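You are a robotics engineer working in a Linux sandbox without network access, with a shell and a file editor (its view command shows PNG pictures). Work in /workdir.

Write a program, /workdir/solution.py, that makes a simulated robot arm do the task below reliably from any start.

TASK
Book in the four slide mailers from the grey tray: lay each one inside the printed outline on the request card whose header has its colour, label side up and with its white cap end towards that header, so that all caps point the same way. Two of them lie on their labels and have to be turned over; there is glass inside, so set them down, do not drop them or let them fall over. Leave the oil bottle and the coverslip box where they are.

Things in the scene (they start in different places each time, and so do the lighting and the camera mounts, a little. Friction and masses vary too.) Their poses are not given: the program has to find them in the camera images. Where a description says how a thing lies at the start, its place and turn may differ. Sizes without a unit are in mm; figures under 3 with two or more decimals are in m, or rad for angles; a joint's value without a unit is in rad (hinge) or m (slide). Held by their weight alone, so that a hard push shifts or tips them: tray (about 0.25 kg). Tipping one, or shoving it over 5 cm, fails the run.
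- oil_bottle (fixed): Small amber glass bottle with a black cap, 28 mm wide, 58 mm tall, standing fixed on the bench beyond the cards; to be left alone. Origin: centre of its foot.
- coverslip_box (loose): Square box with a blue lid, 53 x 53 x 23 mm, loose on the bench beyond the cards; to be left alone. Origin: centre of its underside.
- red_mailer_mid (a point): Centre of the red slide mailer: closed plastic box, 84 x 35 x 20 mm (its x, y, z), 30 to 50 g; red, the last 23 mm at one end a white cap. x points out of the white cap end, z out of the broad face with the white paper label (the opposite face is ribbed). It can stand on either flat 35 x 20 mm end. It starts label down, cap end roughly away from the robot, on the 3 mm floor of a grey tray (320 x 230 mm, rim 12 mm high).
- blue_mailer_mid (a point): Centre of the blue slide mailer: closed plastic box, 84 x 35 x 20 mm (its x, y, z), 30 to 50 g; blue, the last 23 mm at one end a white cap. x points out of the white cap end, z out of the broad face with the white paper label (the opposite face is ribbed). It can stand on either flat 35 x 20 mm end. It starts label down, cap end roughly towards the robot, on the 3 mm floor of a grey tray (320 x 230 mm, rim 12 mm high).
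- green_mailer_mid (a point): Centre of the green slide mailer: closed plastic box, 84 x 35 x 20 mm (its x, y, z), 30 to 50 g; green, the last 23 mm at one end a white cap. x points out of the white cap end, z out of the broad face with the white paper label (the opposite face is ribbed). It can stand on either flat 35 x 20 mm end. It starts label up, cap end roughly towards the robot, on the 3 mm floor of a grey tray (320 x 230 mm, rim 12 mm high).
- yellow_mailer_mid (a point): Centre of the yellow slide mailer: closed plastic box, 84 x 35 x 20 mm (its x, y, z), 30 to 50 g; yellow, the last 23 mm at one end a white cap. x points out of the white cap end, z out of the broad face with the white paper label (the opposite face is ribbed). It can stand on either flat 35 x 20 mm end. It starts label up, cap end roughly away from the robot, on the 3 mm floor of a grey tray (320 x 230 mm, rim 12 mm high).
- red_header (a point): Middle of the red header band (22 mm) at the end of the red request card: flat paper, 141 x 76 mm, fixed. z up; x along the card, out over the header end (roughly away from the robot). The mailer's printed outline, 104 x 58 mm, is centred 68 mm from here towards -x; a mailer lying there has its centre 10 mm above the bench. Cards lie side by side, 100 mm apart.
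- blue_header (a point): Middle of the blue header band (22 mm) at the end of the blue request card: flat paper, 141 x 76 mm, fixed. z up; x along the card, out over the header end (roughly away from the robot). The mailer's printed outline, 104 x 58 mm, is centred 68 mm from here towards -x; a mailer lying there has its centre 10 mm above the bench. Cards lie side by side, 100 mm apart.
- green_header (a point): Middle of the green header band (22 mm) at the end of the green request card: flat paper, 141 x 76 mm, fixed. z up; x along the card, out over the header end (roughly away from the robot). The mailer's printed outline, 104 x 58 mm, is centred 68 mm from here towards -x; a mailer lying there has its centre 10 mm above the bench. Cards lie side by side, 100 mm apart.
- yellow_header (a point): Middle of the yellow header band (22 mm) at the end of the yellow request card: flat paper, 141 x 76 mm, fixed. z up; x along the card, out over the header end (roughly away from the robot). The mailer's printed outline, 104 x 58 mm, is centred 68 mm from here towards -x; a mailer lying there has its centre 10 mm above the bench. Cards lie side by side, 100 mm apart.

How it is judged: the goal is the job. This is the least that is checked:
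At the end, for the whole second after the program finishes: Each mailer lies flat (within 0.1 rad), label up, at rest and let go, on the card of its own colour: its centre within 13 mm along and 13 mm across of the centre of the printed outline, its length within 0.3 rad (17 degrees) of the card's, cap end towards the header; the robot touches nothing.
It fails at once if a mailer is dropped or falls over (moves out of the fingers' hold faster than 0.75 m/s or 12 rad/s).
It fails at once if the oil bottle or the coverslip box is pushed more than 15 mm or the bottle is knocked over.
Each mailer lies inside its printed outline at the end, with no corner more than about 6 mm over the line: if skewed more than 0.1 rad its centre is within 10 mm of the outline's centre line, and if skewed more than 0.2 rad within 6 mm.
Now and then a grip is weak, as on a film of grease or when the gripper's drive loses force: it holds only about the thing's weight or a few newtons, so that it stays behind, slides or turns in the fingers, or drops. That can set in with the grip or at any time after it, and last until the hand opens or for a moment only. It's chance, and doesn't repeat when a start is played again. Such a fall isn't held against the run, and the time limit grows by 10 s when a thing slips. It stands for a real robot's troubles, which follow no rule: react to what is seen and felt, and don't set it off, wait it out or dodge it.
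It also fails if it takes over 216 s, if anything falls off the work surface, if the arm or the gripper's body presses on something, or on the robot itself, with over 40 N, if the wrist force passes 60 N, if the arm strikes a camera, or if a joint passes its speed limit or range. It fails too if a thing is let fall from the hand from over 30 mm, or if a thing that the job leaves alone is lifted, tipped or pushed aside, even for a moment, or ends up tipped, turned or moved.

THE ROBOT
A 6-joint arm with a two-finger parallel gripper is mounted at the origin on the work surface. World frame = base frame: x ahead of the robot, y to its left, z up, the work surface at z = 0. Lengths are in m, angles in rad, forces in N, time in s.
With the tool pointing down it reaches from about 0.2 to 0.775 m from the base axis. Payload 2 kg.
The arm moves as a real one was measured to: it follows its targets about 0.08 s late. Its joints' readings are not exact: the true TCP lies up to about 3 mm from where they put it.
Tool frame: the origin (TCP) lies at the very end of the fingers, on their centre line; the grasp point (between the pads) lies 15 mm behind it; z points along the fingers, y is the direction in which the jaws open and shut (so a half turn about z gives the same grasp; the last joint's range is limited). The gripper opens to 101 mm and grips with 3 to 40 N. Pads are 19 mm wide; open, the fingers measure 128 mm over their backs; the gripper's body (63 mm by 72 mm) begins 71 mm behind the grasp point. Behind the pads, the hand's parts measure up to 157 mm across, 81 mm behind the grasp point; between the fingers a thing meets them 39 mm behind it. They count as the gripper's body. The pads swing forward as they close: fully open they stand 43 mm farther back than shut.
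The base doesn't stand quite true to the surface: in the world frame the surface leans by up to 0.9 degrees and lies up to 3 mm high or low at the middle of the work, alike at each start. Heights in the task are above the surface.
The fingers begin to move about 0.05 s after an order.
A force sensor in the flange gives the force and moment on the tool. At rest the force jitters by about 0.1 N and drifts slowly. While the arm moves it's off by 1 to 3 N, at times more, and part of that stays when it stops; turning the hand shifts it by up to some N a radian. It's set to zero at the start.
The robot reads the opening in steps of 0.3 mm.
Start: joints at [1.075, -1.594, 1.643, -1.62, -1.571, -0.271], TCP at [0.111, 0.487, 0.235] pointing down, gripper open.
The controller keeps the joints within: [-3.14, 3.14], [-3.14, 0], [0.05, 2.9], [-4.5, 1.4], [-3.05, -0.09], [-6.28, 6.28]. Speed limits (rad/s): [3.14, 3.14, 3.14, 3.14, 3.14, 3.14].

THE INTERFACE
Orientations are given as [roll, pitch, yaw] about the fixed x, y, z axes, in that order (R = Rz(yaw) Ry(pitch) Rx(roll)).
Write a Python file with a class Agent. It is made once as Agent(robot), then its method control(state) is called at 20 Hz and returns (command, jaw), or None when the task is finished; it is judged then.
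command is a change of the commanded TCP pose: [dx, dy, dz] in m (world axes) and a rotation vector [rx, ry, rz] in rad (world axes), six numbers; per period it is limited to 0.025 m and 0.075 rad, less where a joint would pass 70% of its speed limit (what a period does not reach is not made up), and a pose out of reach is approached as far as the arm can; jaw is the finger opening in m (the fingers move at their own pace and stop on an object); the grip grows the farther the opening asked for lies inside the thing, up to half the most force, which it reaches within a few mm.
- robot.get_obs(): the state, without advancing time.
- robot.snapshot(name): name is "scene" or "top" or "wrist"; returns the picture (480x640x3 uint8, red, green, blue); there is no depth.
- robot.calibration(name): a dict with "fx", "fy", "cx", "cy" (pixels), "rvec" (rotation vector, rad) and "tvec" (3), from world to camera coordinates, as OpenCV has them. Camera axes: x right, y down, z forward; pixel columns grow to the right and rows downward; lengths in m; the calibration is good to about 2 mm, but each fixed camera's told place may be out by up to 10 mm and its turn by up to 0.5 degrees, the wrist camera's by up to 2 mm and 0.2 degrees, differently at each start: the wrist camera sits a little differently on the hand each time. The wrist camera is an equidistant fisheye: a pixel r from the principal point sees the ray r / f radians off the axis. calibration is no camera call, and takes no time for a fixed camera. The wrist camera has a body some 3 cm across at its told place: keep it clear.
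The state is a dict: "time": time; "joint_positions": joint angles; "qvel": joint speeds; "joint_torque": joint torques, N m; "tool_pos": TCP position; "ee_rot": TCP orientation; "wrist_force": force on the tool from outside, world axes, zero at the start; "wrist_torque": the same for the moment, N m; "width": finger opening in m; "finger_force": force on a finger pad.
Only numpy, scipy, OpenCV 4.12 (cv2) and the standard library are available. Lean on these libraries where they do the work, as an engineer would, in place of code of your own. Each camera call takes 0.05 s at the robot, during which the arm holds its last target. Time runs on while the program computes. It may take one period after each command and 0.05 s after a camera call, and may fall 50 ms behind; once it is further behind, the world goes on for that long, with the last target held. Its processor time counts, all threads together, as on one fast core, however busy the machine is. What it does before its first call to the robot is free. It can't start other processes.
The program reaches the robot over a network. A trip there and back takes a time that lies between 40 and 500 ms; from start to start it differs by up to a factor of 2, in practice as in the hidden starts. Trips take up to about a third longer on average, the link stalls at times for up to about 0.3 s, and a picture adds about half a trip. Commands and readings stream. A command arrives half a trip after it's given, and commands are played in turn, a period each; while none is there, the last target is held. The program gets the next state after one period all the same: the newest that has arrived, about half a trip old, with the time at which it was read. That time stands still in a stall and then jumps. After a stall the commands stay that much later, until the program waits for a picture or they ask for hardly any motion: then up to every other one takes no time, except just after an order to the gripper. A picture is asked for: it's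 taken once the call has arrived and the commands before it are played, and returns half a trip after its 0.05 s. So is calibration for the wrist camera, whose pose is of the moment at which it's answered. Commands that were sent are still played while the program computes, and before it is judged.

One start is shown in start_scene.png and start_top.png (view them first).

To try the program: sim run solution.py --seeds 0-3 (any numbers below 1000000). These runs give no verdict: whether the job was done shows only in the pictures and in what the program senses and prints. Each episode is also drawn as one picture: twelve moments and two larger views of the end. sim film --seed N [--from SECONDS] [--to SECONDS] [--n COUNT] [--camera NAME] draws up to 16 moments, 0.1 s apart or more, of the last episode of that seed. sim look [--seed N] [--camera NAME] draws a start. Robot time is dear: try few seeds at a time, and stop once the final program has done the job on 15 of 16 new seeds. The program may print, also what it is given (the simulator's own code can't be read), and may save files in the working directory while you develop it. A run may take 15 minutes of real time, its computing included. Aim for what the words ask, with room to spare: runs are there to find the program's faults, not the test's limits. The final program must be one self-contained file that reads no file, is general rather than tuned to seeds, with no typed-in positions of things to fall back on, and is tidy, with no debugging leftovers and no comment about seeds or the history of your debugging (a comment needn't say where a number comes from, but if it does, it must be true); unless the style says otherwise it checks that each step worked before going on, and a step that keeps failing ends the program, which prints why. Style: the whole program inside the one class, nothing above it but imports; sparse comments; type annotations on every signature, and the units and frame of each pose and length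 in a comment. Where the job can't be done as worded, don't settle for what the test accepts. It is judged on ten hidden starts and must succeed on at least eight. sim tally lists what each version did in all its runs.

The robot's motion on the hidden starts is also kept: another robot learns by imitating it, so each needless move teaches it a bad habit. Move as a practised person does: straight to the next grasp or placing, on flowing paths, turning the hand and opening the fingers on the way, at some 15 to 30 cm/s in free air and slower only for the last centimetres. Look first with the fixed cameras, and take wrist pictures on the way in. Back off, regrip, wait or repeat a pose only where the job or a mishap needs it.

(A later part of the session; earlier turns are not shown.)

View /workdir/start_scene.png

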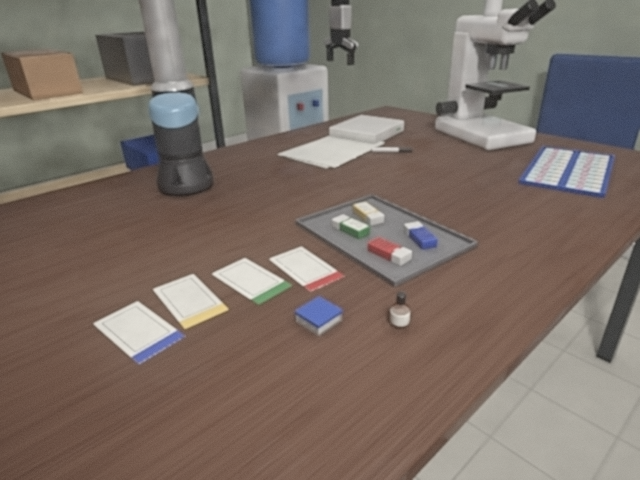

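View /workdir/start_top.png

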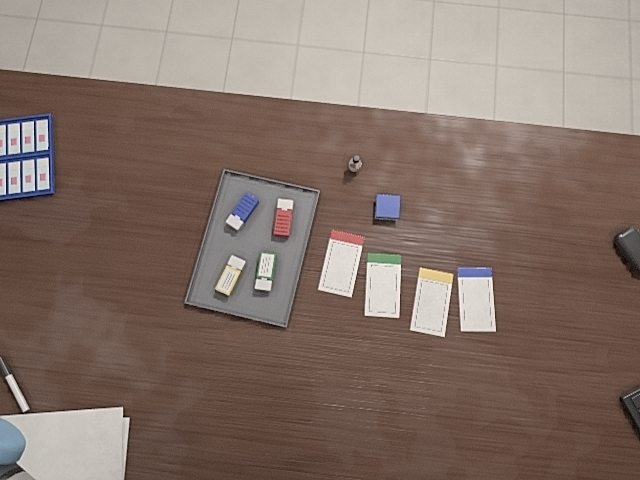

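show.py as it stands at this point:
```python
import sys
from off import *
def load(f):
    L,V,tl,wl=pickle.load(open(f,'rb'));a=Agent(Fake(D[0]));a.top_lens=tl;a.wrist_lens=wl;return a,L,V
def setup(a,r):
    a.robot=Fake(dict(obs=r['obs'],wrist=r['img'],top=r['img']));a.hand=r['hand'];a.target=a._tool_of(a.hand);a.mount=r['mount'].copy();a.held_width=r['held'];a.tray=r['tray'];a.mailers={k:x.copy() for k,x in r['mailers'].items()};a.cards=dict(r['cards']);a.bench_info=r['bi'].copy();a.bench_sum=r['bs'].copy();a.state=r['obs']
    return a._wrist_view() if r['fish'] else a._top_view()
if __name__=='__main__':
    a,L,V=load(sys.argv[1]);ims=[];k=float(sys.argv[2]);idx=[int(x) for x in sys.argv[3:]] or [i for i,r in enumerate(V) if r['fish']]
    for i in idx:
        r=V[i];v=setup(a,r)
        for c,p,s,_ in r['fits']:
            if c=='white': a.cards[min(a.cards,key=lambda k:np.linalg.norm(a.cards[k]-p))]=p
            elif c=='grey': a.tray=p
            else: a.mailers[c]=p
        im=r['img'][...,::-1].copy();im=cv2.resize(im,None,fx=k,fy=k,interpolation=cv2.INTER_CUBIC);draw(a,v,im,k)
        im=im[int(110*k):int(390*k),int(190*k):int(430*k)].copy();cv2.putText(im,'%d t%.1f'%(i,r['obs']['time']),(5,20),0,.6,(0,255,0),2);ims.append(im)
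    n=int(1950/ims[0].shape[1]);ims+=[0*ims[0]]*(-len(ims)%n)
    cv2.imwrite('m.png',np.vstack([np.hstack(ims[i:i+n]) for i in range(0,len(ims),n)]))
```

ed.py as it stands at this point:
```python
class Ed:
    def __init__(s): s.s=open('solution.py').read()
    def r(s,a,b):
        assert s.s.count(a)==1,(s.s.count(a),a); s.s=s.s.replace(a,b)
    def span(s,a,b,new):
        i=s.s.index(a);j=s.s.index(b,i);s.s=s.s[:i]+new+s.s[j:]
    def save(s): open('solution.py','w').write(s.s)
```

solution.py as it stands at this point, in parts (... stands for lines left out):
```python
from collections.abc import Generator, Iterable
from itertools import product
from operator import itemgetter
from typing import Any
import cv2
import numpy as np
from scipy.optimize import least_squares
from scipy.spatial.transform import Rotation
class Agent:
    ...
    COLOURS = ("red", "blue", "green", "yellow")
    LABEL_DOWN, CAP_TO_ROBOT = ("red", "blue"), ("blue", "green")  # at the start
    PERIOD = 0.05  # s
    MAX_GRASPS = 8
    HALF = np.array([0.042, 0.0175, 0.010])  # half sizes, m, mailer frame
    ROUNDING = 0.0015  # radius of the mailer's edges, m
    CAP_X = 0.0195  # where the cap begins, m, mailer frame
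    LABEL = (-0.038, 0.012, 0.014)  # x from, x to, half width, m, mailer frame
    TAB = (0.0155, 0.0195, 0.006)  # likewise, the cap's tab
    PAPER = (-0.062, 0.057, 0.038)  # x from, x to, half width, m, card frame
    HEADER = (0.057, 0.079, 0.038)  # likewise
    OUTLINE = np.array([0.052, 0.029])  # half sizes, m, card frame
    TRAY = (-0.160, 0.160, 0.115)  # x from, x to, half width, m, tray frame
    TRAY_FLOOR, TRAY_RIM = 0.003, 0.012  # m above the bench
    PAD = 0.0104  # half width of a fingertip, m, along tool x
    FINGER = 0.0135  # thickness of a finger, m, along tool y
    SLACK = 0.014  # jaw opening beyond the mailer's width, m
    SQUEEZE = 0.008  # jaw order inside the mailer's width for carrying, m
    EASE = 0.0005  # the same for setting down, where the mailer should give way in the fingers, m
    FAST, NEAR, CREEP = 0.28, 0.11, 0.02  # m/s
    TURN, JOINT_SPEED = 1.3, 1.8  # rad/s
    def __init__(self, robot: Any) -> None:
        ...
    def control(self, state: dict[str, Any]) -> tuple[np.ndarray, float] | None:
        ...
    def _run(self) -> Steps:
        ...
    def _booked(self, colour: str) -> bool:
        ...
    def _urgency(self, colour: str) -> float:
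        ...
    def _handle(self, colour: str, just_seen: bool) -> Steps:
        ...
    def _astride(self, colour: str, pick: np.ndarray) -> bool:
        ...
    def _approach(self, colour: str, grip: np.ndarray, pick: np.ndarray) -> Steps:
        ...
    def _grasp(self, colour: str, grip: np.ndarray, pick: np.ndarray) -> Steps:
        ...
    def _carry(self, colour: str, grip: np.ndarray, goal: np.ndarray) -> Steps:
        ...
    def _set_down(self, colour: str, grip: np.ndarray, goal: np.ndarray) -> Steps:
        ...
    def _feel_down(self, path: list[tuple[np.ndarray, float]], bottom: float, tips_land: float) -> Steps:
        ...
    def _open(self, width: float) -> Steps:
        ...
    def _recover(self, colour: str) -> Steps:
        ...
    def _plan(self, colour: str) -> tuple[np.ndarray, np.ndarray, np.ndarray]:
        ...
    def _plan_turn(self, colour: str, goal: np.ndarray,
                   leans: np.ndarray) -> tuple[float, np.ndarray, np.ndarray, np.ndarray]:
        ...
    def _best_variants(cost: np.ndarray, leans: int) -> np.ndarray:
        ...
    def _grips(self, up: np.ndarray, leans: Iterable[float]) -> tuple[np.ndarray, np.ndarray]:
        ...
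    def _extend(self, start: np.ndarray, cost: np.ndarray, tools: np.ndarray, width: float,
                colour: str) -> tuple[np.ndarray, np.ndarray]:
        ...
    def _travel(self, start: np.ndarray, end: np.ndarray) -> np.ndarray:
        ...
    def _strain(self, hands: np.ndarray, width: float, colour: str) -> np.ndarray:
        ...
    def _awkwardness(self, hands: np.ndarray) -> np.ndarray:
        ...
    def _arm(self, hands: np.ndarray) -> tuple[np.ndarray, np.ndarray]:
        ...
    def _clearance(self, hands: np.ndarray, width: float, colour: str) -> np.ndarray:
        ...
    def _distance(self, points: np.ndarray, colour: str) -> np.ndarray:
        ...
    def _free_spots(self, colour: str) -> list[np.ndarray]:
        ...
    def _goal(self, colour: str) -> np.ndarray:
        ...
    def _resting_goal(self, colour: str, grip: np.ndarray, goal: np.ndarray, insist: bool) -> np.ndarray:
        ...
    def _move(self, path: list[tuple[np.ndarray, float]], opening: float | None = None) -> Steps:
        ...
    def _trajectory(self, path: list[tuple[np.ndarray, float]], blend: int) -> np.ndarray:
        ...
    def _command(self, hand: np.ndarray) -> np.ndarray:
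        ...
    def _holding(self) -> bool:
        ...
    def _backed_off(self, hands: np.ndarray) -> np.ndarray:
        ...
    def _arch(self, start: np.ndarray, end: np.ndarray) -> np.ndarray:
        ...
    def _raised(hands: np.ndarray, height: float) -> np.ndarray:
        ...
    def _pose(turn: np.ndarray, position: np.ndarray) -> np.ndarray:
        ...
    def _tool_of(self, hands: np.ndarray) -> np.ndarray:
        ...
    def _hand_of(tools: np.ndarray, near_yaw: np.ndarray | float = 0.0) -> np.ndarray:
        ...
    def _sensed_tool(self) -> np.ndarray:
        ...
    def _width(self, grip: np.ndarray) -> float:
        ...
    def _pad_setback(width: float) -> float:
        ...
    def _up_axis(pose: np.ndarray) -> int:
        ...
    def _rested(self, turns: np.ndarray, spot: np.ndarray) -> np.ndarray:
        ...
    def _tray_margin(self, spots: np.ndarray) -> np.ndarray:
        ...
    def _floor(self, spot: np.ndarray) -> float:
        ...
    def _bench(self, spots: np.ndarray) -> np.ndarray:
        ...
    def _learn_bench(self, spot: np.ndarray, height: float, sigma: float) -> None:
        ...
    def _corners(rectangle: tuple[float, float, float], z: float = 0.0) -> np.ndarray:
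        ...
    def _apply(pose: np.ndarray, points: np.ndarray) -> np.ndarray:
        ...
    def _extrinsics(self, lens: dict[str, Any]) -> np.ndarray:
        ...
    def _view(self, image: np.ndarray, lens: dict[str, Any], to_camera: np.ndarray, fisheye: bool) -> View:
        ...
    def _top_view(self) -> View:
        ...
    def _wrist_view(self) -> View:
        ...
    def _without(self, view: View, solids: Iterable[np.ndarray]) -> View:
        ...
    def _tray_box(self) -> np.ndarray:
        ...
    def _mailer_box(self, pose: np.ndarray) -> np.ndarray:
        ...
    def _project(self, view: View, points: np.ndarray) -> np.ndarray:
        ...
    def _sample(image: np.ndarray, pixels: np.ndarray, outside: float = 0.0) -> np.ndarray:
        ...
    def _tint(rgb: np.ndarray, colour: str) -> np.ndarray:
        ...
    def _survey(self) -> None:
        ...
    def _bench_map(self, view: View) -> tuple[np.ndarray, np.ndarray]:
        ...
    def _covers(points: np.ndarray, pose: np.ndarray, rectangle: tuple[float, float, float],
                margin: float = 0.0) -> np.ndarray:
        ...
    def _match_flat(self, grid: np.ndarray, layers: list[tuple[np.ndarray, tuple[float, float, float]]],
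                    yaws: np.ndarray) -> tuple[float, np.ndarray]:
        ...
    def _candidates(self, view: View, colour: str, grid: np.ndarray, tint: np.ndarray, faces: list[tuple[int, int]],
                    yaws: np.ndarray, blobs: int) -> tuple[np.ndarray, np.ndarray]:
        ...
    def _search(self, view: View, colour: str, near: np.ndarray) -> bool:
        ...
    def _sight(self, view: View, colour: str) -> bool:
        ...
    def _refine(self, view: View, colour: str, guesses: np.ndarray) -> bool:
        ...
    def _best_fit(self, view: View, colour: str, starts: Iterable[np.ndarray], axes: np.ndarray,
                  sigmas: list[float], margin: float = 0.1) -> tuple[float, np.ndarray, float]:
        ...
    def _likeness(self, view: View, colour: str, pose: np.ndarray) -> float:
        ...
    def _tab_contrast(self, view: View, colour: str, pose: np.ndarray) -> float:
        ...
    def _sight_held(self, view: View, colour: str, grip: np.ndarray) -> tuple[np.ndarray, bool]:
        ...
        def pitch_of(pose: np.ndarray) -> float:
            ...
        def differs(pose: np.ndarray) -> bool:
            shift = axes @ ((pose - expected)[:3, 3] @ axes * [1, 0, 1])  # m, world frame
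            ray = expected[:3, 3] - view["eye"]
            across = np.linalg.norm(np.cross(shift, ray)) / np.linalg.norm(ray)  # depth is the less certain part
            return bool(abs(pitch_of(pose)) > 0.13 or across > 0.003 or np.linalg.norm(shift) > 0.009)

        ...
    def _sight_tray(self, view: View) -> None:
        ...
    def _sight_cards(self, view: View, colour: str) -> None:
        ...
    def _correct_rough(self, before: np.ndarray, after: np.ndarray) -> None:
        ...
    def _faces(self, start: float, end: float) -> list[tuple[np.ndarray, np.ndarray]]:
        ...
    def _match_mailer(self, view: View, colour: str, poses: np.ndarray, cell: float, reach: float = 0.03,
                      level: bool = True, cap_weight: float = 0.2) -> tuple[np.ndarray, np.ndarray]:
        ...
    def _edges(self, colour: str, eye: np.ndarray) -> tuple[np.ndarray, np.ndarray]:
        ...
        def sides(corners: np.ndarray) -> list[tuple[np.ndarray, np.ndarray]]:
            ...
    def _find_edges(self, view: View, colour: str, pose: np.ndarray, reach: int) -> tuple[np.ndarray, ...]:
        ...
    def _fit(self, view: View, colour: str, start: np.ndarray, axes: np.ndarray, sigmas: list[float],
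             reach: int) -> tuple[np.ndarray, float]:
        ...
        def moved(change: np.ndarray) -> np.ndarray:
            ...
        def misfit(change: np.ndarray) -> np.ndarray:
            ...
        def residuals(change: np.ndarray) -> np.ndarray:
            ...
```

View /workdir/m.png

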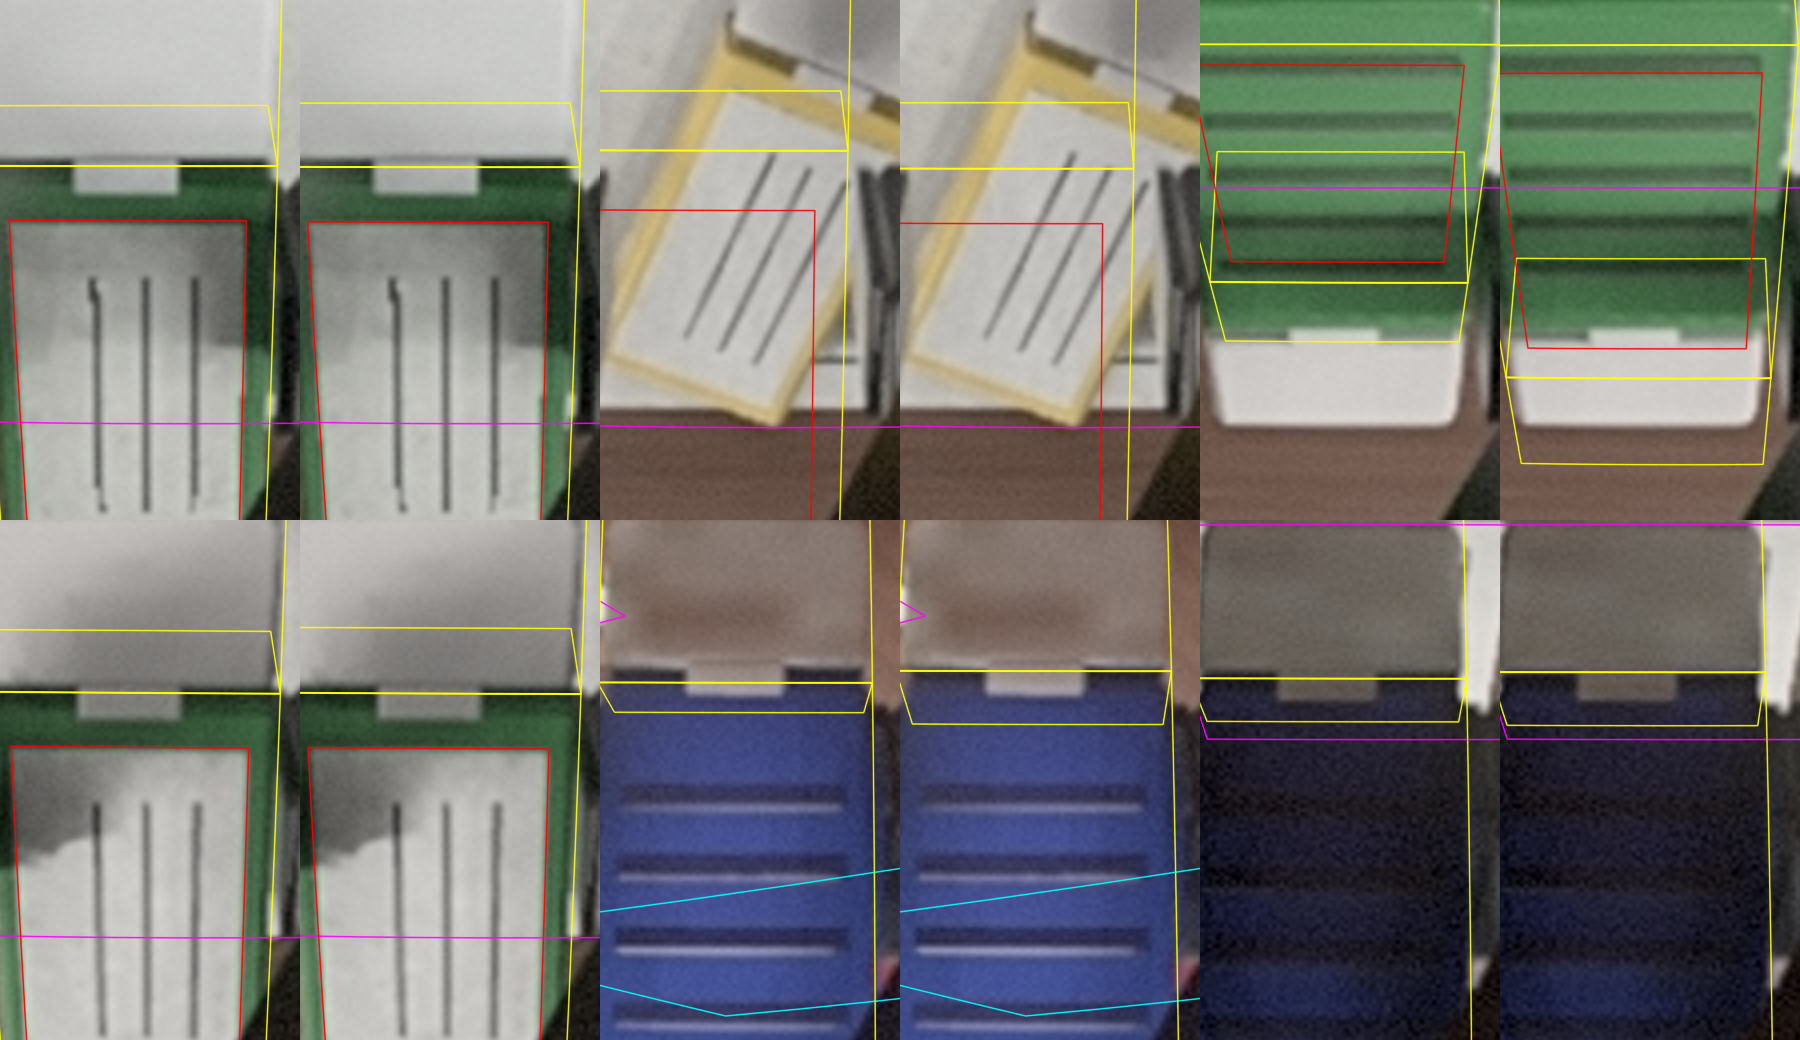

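```bash
cd /workdir && cat > ev6.py <<'EOF'
from show import *
from scipy.spatial.transform import Rotation as R
from collections import Counter
I=np.linalg.inv;rng=np.random.default_rng(0);C=Counter();N=Counter()
for f in sorted(glob.glob('data/r*.pkl')):
    a,L,V=load(f)
    for i,r in enumerate(V):
        if not r['fish'] or not r['held'] or 'grip' not in r or ('r124' in f and i>16): continue
        if not V[i-1].get('held'): g=r['grip']
        elif 'r21763' not in f: continue
        if (f[5:-4],i) in (('r21341',2),('r21341',12),('r4254',12)): continue
        c=r['fits'][0][0]
        for ang in (0,0,0,0,0,0,0,0,.25,-.25,-.4,.8,-1.3,1e-6):
            v=setup(a,r);T=R.from_euler('y',ang).as_matrix();pad=np.array([0,0,-.012])
            if not ang: v['image']=v['image']+rng.normal(0,2,v['image'].shape).astype(np.float32)
            d=rng.uniform(-1,1,3)*([.008,0,.005] if ang else [.001,0,.001])
            if ang==1e-6: d=a.target[2,:3]*[1,0,1]*.008
            wrong=I(a._pose(T,pad-T@pad+d)@I(g))
            g2,sl=a._sight_held(v,c,wrong);d=I(g2)[:3,3]-I(g)[:3,3];pe=np.degrees(R.from_matrix(g2[:3,:3].T@g[:3,:3]).magnitude());N[ang]+=1
            if pe>6 or np.linalg.norm(d)>.007 or (ang==0 and sl):
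                C[ang]+=1
                if not ang: print(f,i,c,round(pe),(d*1e3).round(1),round(r['hand'][4],1))
print({k:(C[k],N[k]) for k in N})
EOF
python ev6.py
cat > e_t3.py <<'EOF'
from ed import Ed
e=Ed()
r=e.r
r("""        sigmas = [0.01, 0.003, 0.01, 0.005, 0.2, 0.005]  # m, rad, tool axes
""","""        sigmas = [0.01, 0.003, 0.01, 0.005, 0.2, 0.005]  # m, rad, tool axes
        firm = self._fit(view, colour, expected, axes, [0.0007, 0.003, 0.0007, 0.005, 0.015, 0.005], 9)
""")
r("""        pose, support = self._fit(view, colour, expected, axes, sigmas, 9)
        if support < 0.45""","""        def unless_firm(pose: np.ndarray, support: float) -> tuple[np.ndarray, float]:
            \"\"\"A small slip counts only if it explains the picture clearly better than a firm grip does.\"\"\"
            small = differs(pose) and abs(pitch_of(pose)) < 0.3
            return firm if small and firm[1] > support - 0.11 else (pose, support)

        pose, support = unless_firm(*self._fit(view, colour, expected, axes, sigmas, 9))
        if support < 0.45""")
r("""            _, pose, support = self._best_fit(view, colour, [expected, *guesses[:10]], axes, sigmas, margin)
""","""            starts = [expected, *guesses[:10]]
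            pose, support = unless_firm(*self._best_fit(view, colour, starts, axes, sigmas, margin)[1:])
""")
e.save()
EOF
cp solution.py sol_v35.py; python e_t3.py; echo AFTER; python ev6.py
```

```text
data/r21341.pkl 23 blue 1 [-5.1  0.   3.6] -0.8
data/r21341.pkl 23 blue 1 [-4.9  0.   3.2] -0.8
data/r21341.pkl 23 blue 1 [-4.9  0.   3.2] -0.8
data/r21341.pkl 23 blue 1 [-4.8  0.   3.1] -0.8
data/r35625.pkl 21 red 6 [27.1  0.  25.5] 0.8
data/r35625.pkl 21 red 3 [26.   0.  27.1] 0.8
data/r35625.pkl 21 red 6 [27.1  0.  25.5] 0.8
data/r35625.pkl 21 red 3 [26.1  0.  27. ] 0.8
data/r35625.pkl 21 red 6 [27.2  0.  25.4] 0.8
data/r35625.pkl 21 red 6 [27.1  0.  25.5] 0.8
data/r35625.pkl 21 red 6 [27.2  0.  25.4] 0.8
data/r35625.pkl 21 red 3 [26.1  0.  27. ] 0.8
data/r37953.pkl 14 blue 0 [1.7 0.  4.4] -0.8
data/r37953.pkl 14 blue 0 [0.4 0.  6.6] -0.8
data/r37953.pkl 14 blue 0 [0.3 0.  7. ] -0.8
data/r37953.pkl 14 blue 0 [1.6 0.  4.7] -0.8
data/r37953.pkl 14 blue 0 [0.6 0.  6.4] -0.8
data/r37953.pkl 14 blue 1 [0.2 0.  6.9] -0.8
data/r37953.pkl 14 blue 0 [1.3 0.  5.3] -0.8
data/r37953.pkl 22 red 3 [-12.2   0.    4.2] -0.8
data/r37953.pkl 22 red 3 [-12.4   0.    5. ] -0.8
data/r37953.pkl 22 red 3 [-12.    0.    4.3] -0.8
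data/r37953.pkl 22 red 3 [-12.5   0.    5.1] -0.8
data/r59925.pkl 8 red 26 [15.4  0.   6.3] -0.8
{0: (24, 816), 0.25: (22, 102), -0.25: (17, 102), -0.4: (15, 102), 0.8: (20, 102), -1.3: (14, 102), 1e-06: (39, 102)}
AFTER
data/r21341.pkl 23 blue 2 [-2.5  0.  -0.8] -0.8
data/r21341.pkl 23 blue 2 [-2.2  0.  -1.4] -0.8
data/r35625.pkl 21 red 6 [27.1  0.  25.5] 0.8
data/r35625.pkl 21 red 3 [26.   0.  27.1] 0.8
data/r35625.pkl 21 red 6 [27.1  0.  25.5] 0.8
data/r35625.pkl 21 red 3 [26.1  0.  27. ] 0.8
data/r35625.pkl 21 red 6 [27.2  0.  25.4] 0.8
data/r35625.pkl 21 red 6 [27.1  0.  25.5] 0.8
data/r35625.pkl 21 red 6 [27.2  0.  25.4] 0.8
data/r35625.pkl 21 red 3 [26.1  0.  27. ] 0.8
data/r37953.pkl 14 blue 0 [0.4 0.  6.6] -0.8
data/r37953.pkl 14 blue 0 [0.6 0.  6.4] -0.8
data/r37953.pkl 14 blue 1 [0.2 0.  6.9] -0.8
data/r37953.pkl 22 red 3 [-12.2   0.    4.2] -0.8
data/r37953.pkl 22 red 3 [-12.4   0.    5. ] -0.8
data/r37953.pkl 22 red 3 [-12.    0.    4.3] -0.8
data/r37953.pkl 22 red 3 [-12.5   0.    5.1] -0.8
{0: (17, 816), 0.25: (24, 102), -0.25: (19, 102), -0.4: (17, 102), 0.8: (21, 102), -1.3: (17, 102), 1e-06: (45, 102)}
```

```bash
cd /workdir && cat > ev7.py <<'EOF'
from show import *
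from scipy.spatial.transform import Rotation as R
np.set_printoptions(precision=2,suppress=True,linewidth=200)
I=np.linalg.inv;ims=[]
for f,i in (('r21341',23),('r37953',14),('r37953',22),('r35625',21),('r59925',8),('r3706',8)):
    a,L,V=load(f'data/{f}.pkl');r=V[i];g=r['grip'];c=r['fits'][0][0];v=setup(a,r);e=a.target@I(g);ax=a.target[:3,:3]
    p,s=a._fit(v,c,e,ax,[.01,.003,.01,.005,.2,.005],9);q,s2=a._fit(v,c,e,ax,[.0007,.003,.0007,.005,.015,.005],9)
    ray=e[:3,3]-v['eye'];ray/=np.linalg.norm(ray)
    print(f,i,s,s2,(I(a.target)@p-I(g))[:3,3]*1e3,a._likeness(v,c,p),a._likeness(v,c,q),'ray',ray@e[:3,:3],[round(x[2],2) for x in r['fits']])
    k=3;im=cv2.resize(r['img'][...,::-1],None,fx=k,fy=k,interpolation=cv2.INTER_CUBIC);raw=im.copy()
    pts,n,found,clear,kinds,_=a._find_edges(v,c,q,3)
    for P,F,cl in zip(a._project(v,a._apply(q,pts)),found,clear):
        cv2.circle(im,tuple(((P+.5)*k).astype(int)),1,(0,255,255),-1);cv2.circle(im,tuple(((F+.5)*k).astype(int)),1,(0,255,0) if cl else (0,0,255),-1)
    ims.append(np.vstack([x[190*k:330*k,260*k:365*k] for x in (raw,im)]))
cv2.imwrite('m.png',np.hstack(ims))
EOF
python ev7.py
```

View /workdir/m.png

```text
r21341 23 0.7857142857142857 0.8333333333333333 [-4.78 -0.07  2.93] 0.9654987454414368 0.9485167860984802 ray [0.95 0.03 0.3 ] [0.79]
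r37953 14 0.7 0.6666666666666666 [ 1.13 -0.17  5.48] 0.5302168726921082 0.4562179148197174 ray [-0.96 -0.02  0.27] [0.7, 0.7, 0.61, 0.5, 0.55, 0.23, 0.19, 0.43, 0.13, 0.0, 0.4, 0.44]
r37953 22 0.16666666666666666 0.19047619047619047 [ 0.75 -0.05  5.17] 0.6462076306343079 0.67878657579422 ray [0.95 0.02 0.3 ] [0.17, 0.17, 0.51, 0.42, 0.46, 0.53, 0.37, 0.43, 0.57, 0.53, 0.51, 0.5, 0.9]
r35625 21 0.75 0.65 [ 4.8  -0.12 -4.59] 0.465140700340271 0.4219335615634918 ray [ 0.27 -0.03  0.96] [0.75, 0.75, 0.69, 0.9, 0.76, 0.83, 0.66, 0.94, 0.39, 0.94, 0.83, 0.94]
r59925 8 0.5 0.5 [ 2.05 -0.31  1.11] 0.916208028793335 0.8940569162368774 ray [0.95 0.03 0.3 ] [0.5, 0.91]
r3706 8 0.9166666666666667 0.9 [-0.41 -0.02  1.56] 0.9690155386924744 0.9647859930992126 ray [0.95 0.03 0.3 ] [0.92]
```

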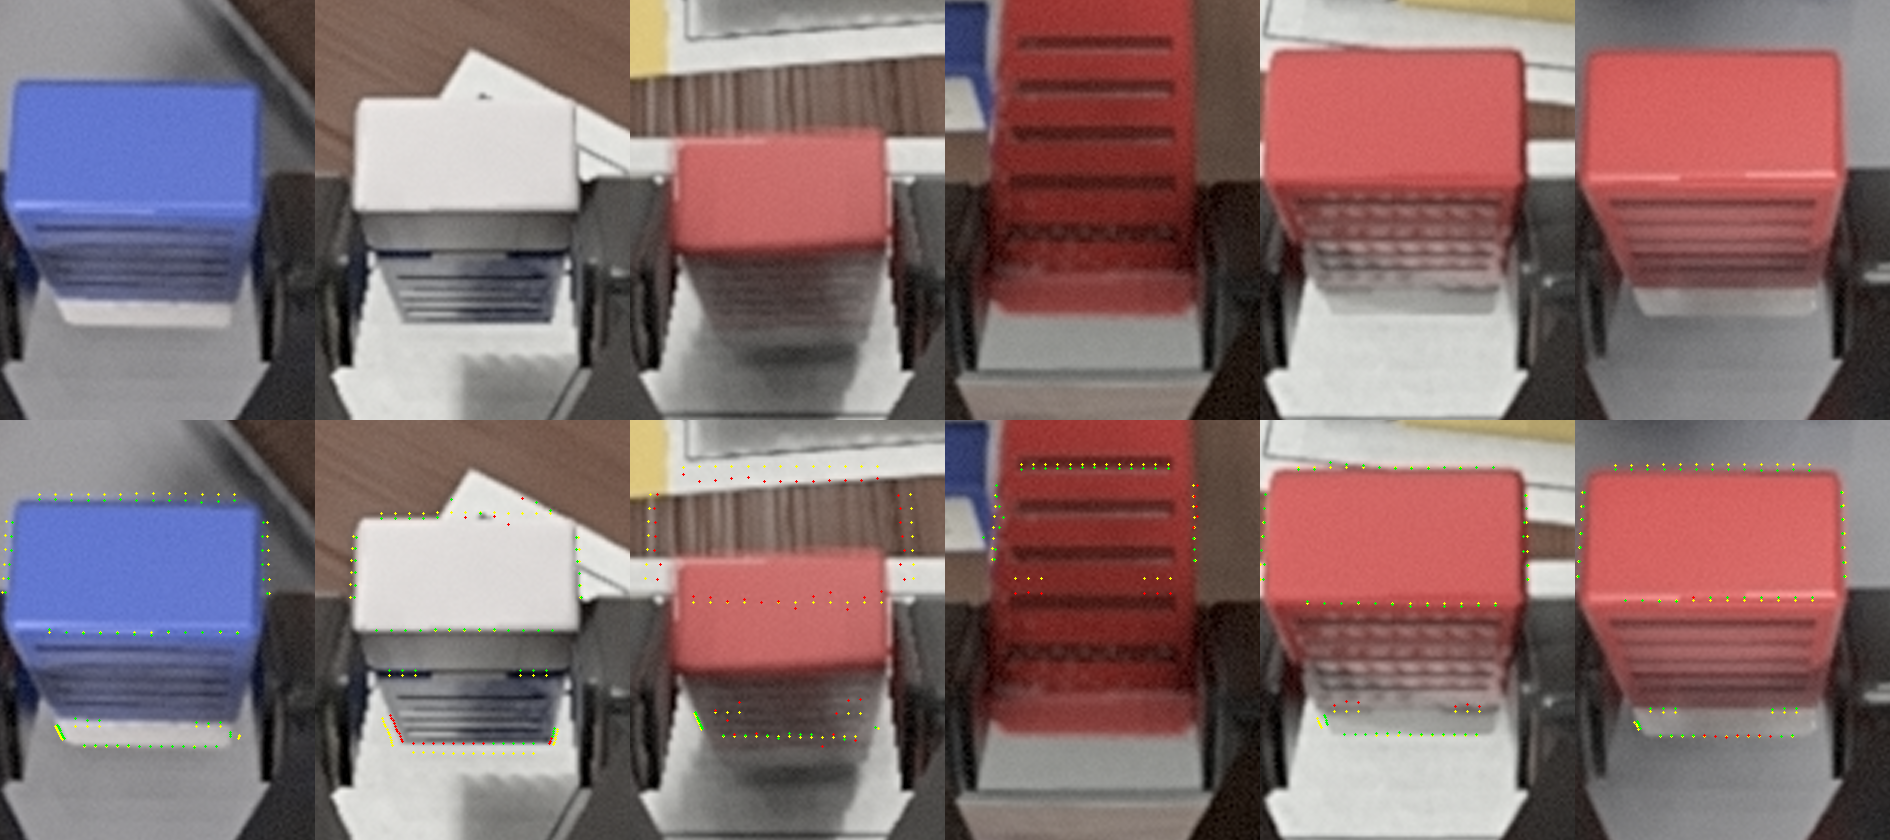

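```bash
cd /workdir && sed -i 's/across > 0.003 or/across > 0.004 or/' solution.py && sed -i "s/('r4254',12))/('r4254',12),('r37953',22),('r35625',21))/" ev6.py && python ev6.py && sed -n '/def _sight_held/,/return grip, slipped/p' solution.py && awk 'length>120' solution.py; sim run solution.py --seeds 110-113
```

```text
data/r37953.pkl 14 blue 0 [0.2 0.  7. ] -0.8
{0: (1, 800), 0.25: (23, 100), -0.25: (18, 100), -0.4: (11, 100), 0.8: (16, 100), -1.3: (16, 100), 1e-06: (52, 100)}
    def _sight_held(self, view: View, colour: str, grip: np.ndarray) -> tuple[np.ndarray, bool]:
        """The grip as the wrist camera sees it, and whether the mailer has slipped."""
        axes, expected = self.target[:3, :3], self.target @ np.linalg.inv(grip)
        sigmas = [0.01, 0.003, 0.01, 0.005, 0.2, 0.005]  # m, rad, tool axes
        firm = self._fit(view, colour, expected, axes, [0.0007, 0.003, 0.0007, 0.005, 0.015, 0.005], 9)

        def pitch_of(pose: np.ndarray) -> float:
            return float(Rotation.from_matrix(pose[:3, :3] @ expected[:3, :3].T).as_rotvec() @ axes[:, 1])

        def differs(pose: np.ndarray) -> bool:
            shift = axes @ ((pose - expected)[:3, 3] @ axes * [1, 0, 1])  # m, world frame
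            ray = expected[:3, 3] - view["eye"]
            across = np.linalg.norm(np.cross(shift, ray)) / np.linalg.norm(ray)  # depth is the less certain part
            return bool(abs(pitch_of(pose)) > 0.13 or across > 0.004 or np.linalg.norm(shift) > 0.009)

        def unless_firm(pose: np.ndarray, support: float) -> tuple[np.ndarray, float]:
            """A small slip counts only if it explains the picture clearly better than a firm grip does."""
            small = differs(pose) and abs(pitch_of(pose)) < 0.3
            return firm if small and firm[1] > support - 0.11 else (pose, support)

        pose, support = unless_firm(*self._fit(view, colour, expected, axes, sigmas, 9))
        if support < 0.45 or differs(pose) or self._likeness(view, colour, pose) < 0.68:
            margin = 0.25 if differs(pose) else 0.6
            pad = np.array([0, 0, -0.012])  # m, tool frame
            turns = Rotation.from_euler("y", np.arange(-1.8, 1.81, 0.12)).as_matrix()
            poses = self.target @ self._pose(turns, pad - turns @ pad) @ np.linalg.inv(grip)
            guesses = self._match_mailer(view, colour, poses, 0.002, level=False)[1]
            starts = [expected, *guesses[:10]]
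            pose, support = unless_firm(*self._best_fit(view, colour, starts, axes, sigmas, margin)[1:])
        centre = self._apply(np.linalg.inv(self.target), pose[:3, 3])  # m, tool frame
        slipped = support > 0.6 and differs(pose)
        if slipped:
            turn = Rotation.from_euler("y", pitch_of(pose)).as_matrix() @ grip[:3, :3].T
            grip = np.linalg.inv(self._pose(turn, centre * [1, 0, 1]))
        elif support > 0.75:
            # The jaws centre the mailer, so any offset across them is the camera's.
            self.mount = self.mount @ self._pose(np.eye(3), [0, np.clip(centre[1], -0.002, 0.002), 0])
        self.mailers[colour] = self.target @ np.linalg.inv(grip)
        return grip, slipped
seed 110: ran (48.62 s, 0.4 s of it while the program computed)
  peaks (forces smoothed over 0.04 s; joint_speed as a share of its limit): {'wrist_N': 14.19, 'joint_speed': 0.58}
  printed:
    All four mailers are booked in
seed 111: ran (1.82 s)
  peaks (forces smoothed over 0.04 s; joint_speed as a share of its limit): {'wrist_N': 0.03, 'joint_speed': 0.0}
  printed:
    Stopping: the red card cannot be found
seed 112: ran (51.43 s, 0.45 s of it while the program computed)
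  peaks (forces smoothed over 0.04 s; joint_speed as a share of its limit): {'wrist_N': 14.21, 'joint_speed': 0.57}
  printed:
    All four mailers are booked in
seed 113: ran (57.95 s, 1.48 s of it while the program computed)
  peaks (forces smoothed over 0.04 s; joint_speed as a share of its limit): {'wrist_N': 15.21, 'joint_speed': 0.58}
  printed:
    The blue mailer slipped out of the fingers; looking for it
    All four mailers are booked in
seed 110 drawn, picture: /workdir/pics/film_46_110.png
seed 112 drawn, picture: /workdir/pics/film_46_112.png
seed 113 drawn, picture: /workdir/pics/film_46_113.png
4 run
```

```bash
cd /workdir && sim look --seed 111 --camera top; sim look --seed 111 --camera scene; cat off.py st.py; ls *.py
```

View /workdir/pics/film_46_110.png

View /workdir/pics/film_46_112.png

View /workdir/pics/film_46_113.png

```text
picture: /workdir/pics/look_39.png
picture: /workdir/pics/look_40.png
import pickle,glob,cv2,numpy as np,time,sys
from solution import Agent
np.set_printoptions(precision=3,suppress=True,linewidth=160)
D=[pickle.load(open(f,'rb')) for f in sorted(glob.glob('data/p*.pkl'))]
class Fake:
    def __init__(s,d): s.d=d
    def get_obs(s): return s.d['obs']
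    def calibration(s,n): return s.d[n+'_cal']
    def snapshot(s,n): return s.d[n]
def draw(a,view,im,k=1):
    def poly(p,col):
        q=np.concatenate([np.linspace(u,v,8) for u,v in zip(p,np.roll(p,-1,0))])
        cv2.polylines(im,[(((a._project(view,q)+.5)*k-.5)*16).astype(np.int32)],True,col,1,cv2.LINE_AA,4)
    poly(a._apply(a.tray,a._corners(a.TRAY,.012)),(255,255,0))
    for c in a.cards: poly(a._apply(a.cards[c],a._corners(a.PAPER)),(255,0,255))
    for c,p in a.mailers.items():
        e=a._apply(np.linalg.inv(p),view['eye'])
        for n,q in a._faces(-.042,.019)+a._faces(.019,.042):
            if n@(e-q[0])>0: poly(a._apply(p,q),(0,255,255))
        if e[2]>0: poly(a._apply(p,a._corners(a.LABEL,.01)),(0,0,255))
if __name__=='__main__':
  ds=D+[dict(D[0],top=cv2.imread(f'looks/t{s}.png')[...,::-1].copy()) for s in range(10,46)]
  ims=[]
  for i,d in enumerate(ds):
    a=Agent(Fake(d));t=time.time()
    try: a._survey()
    except RuntimeError as e: print(i,e)
    t=time.time()-t
    ok=[(round(a.mailers[c][2,2]),round(a.mailers[c][0,0])) for c in a.mailers]==[(-1,1),(-1,-1),(1,-1),(1,1)]
    print(i,round(t,2),ok,end='; ')
    im=cv2.resize(d['top'][...,::-1],None,fx=1.5,fy=1.5);draw(a,a._top_view(),im,1.5);ims.append(im[190:610,170:800])
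  cv2.imwrite('m.png',np.vstack([np.hstack([ims[j] for j in r]) for r in ([0,1,2],[4,5,7],[12,13,17],[19,23,41])]))
from off import *
ds=D+[dict(D[0],top=cv2.imread(f'looks/t{s}.png')[...,::-1].copy()) for s in range(10,46)]
class B(Agent):
    def _candidates(s,*a):
        r=super()._candidates(*a);S.append(r[0][0]);return r
S=[]
for i,d in enumerate(ds):
    a=B(Fake(d));a._survey()
    if [np.sign(a.mailers[c][0,0]) for c in a.mailers]!=[1,-1,-1,1]: print(i,[a.mailers[c][:2,0] for c in a.mailers])
print(np.reshape(S,(-1,4)).min(0))
import cProfile,pstats
cProfile.run('a._survey()','/tmp/p');pstats.Stats('/tmp/p').sort_stats('cumtime').print_stats(10)
dev.py
e_t2.py
e_t3.py
e_tidy.py
ed.py
ev.py
ev2.py
ev3.py
ev4.py
ev5.py
ev6.py
ev7.py
fk.py
mont.py
off.py
pl.py
probe.py
probe2.py
show.py
show2.py
show3.py
sol_before_tidy.py
sol_v35.py
solution.py
st.py
t1.py
t2.py
t3.py
v1.py
wrap.py
```

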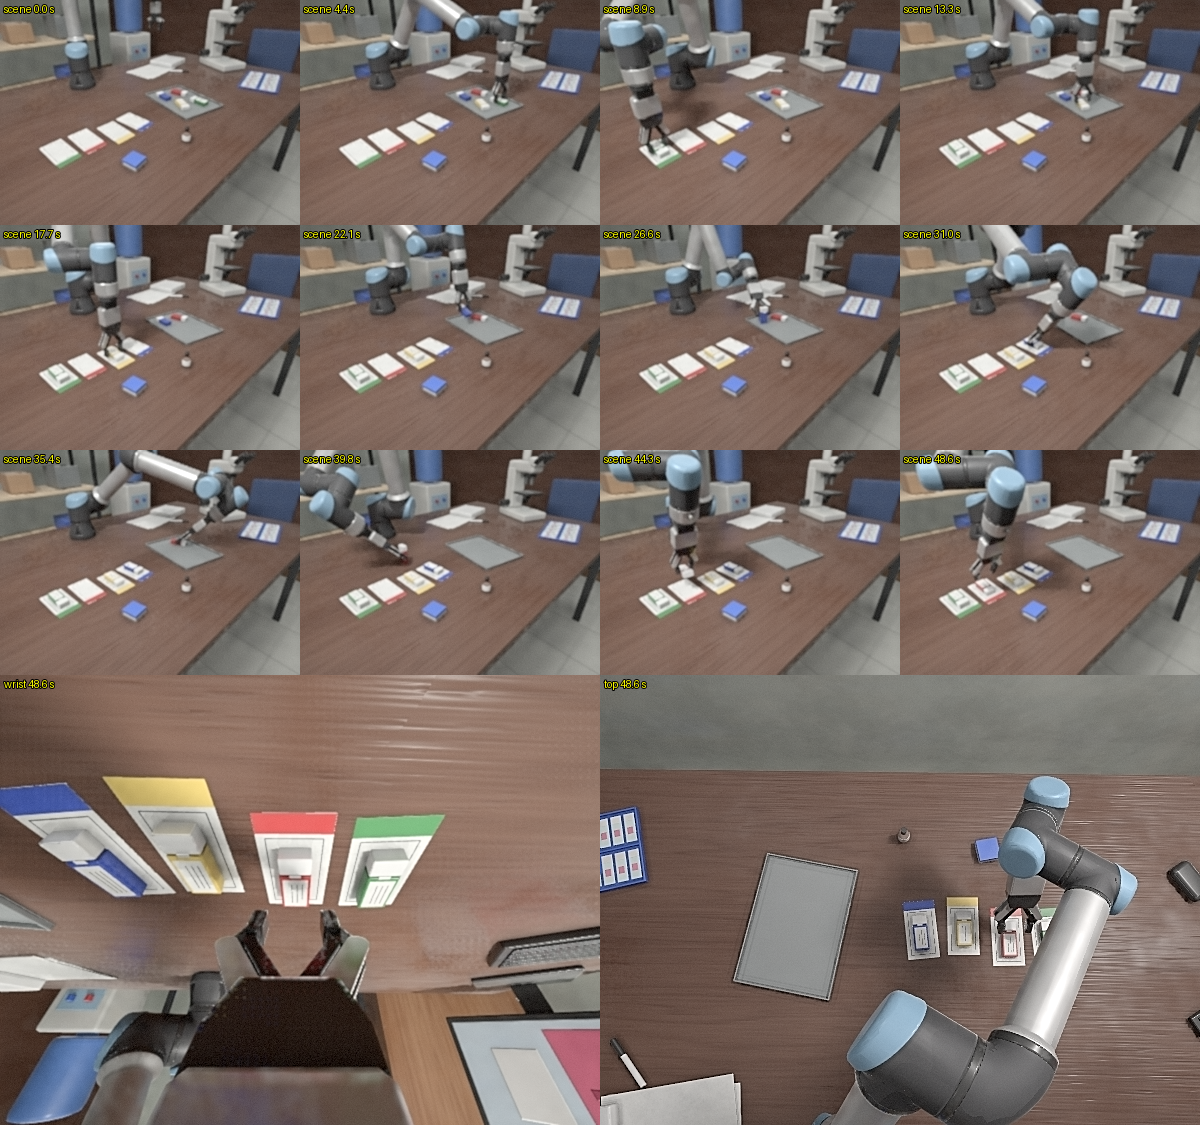

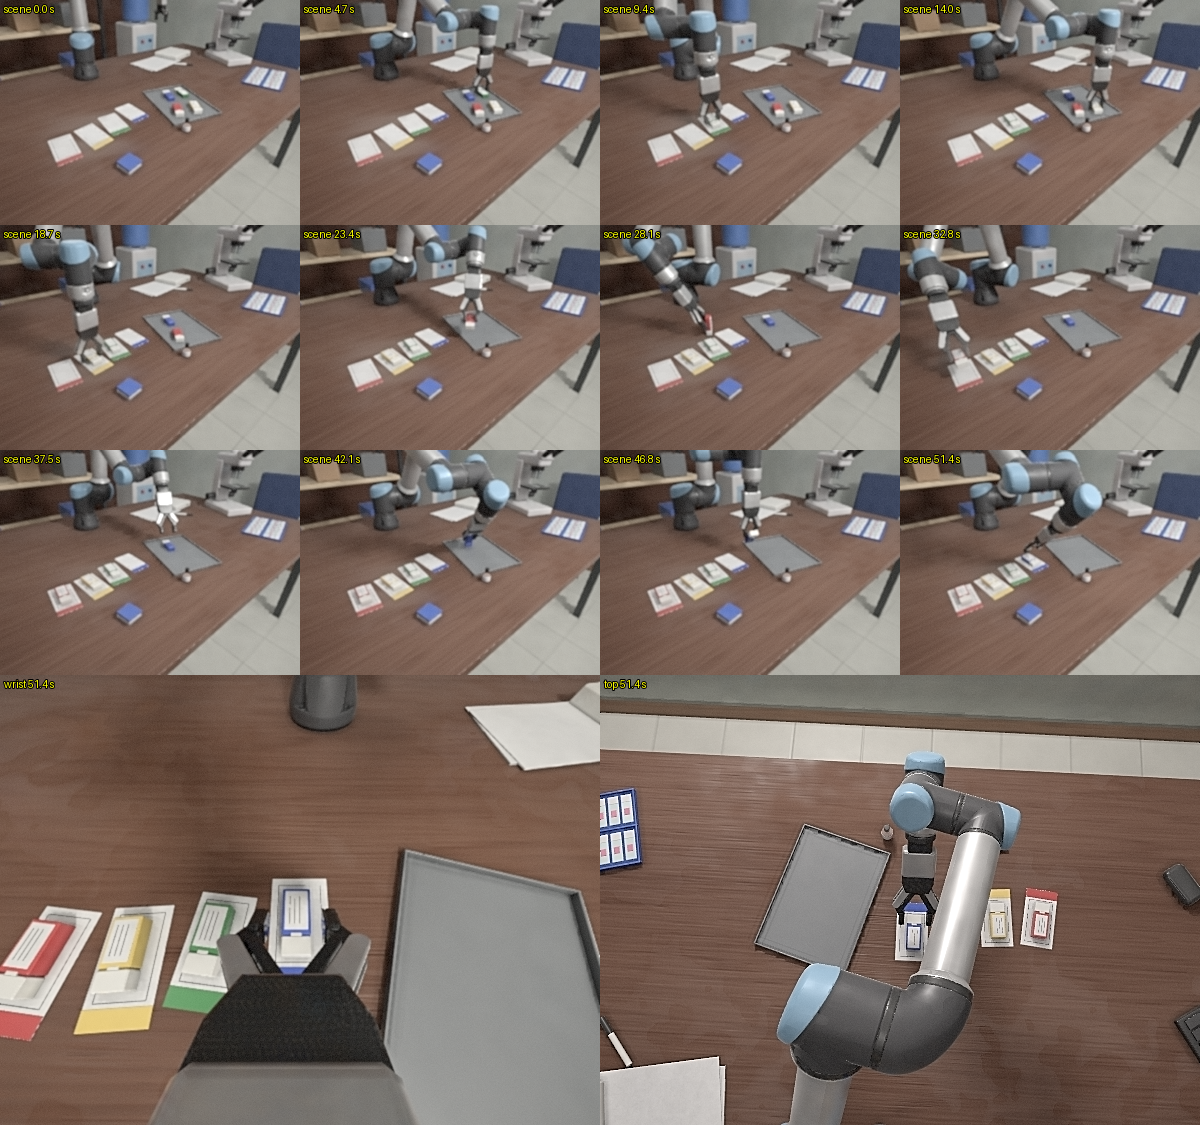

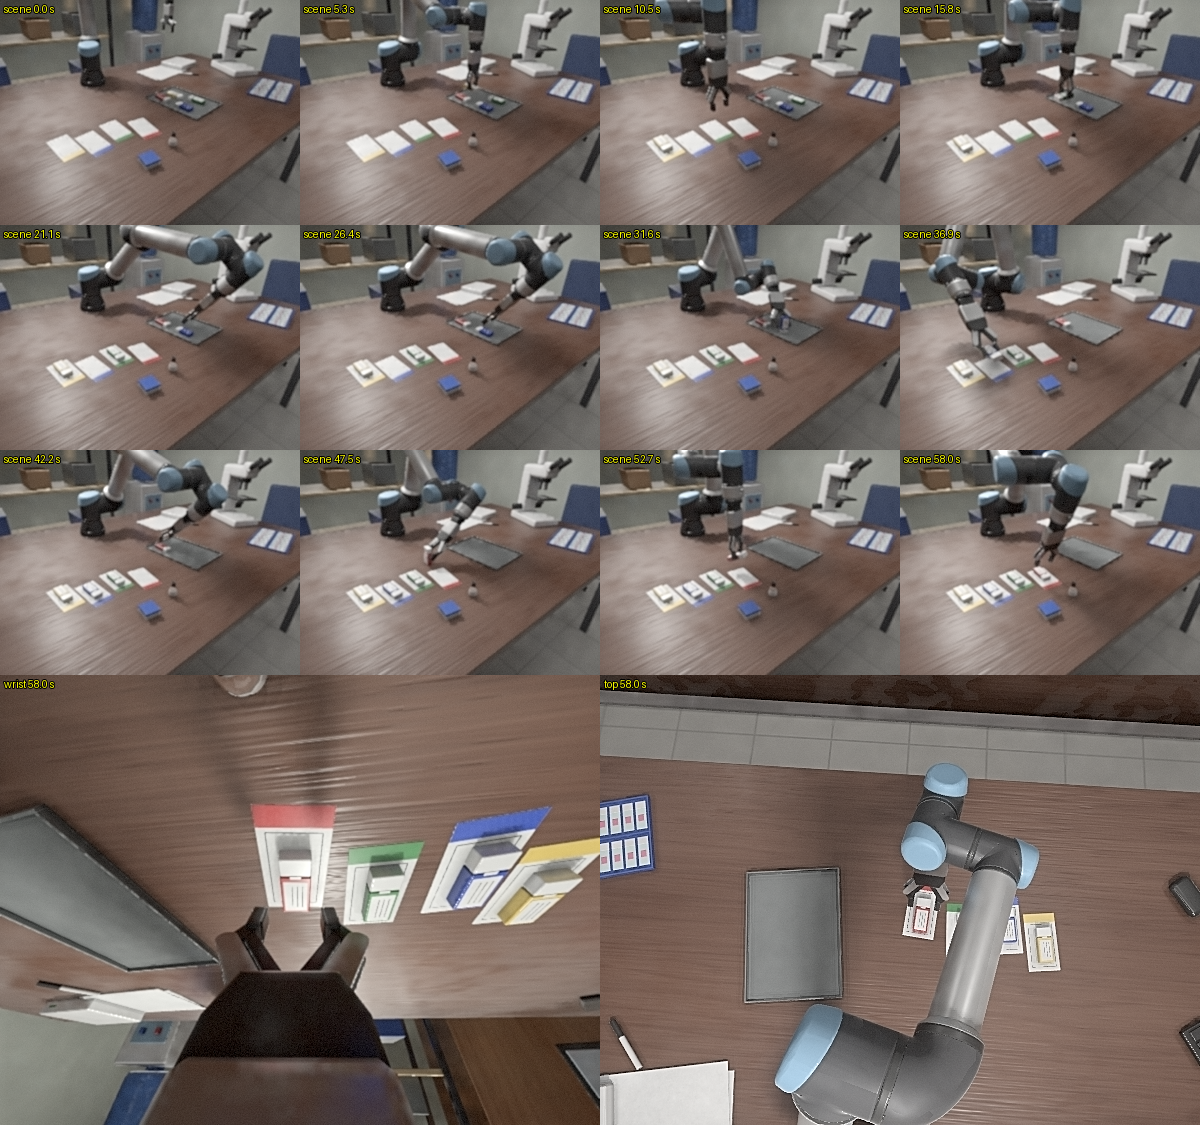

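View /workdir/pics/look_39.png

View /workdir/pics/look_40.png

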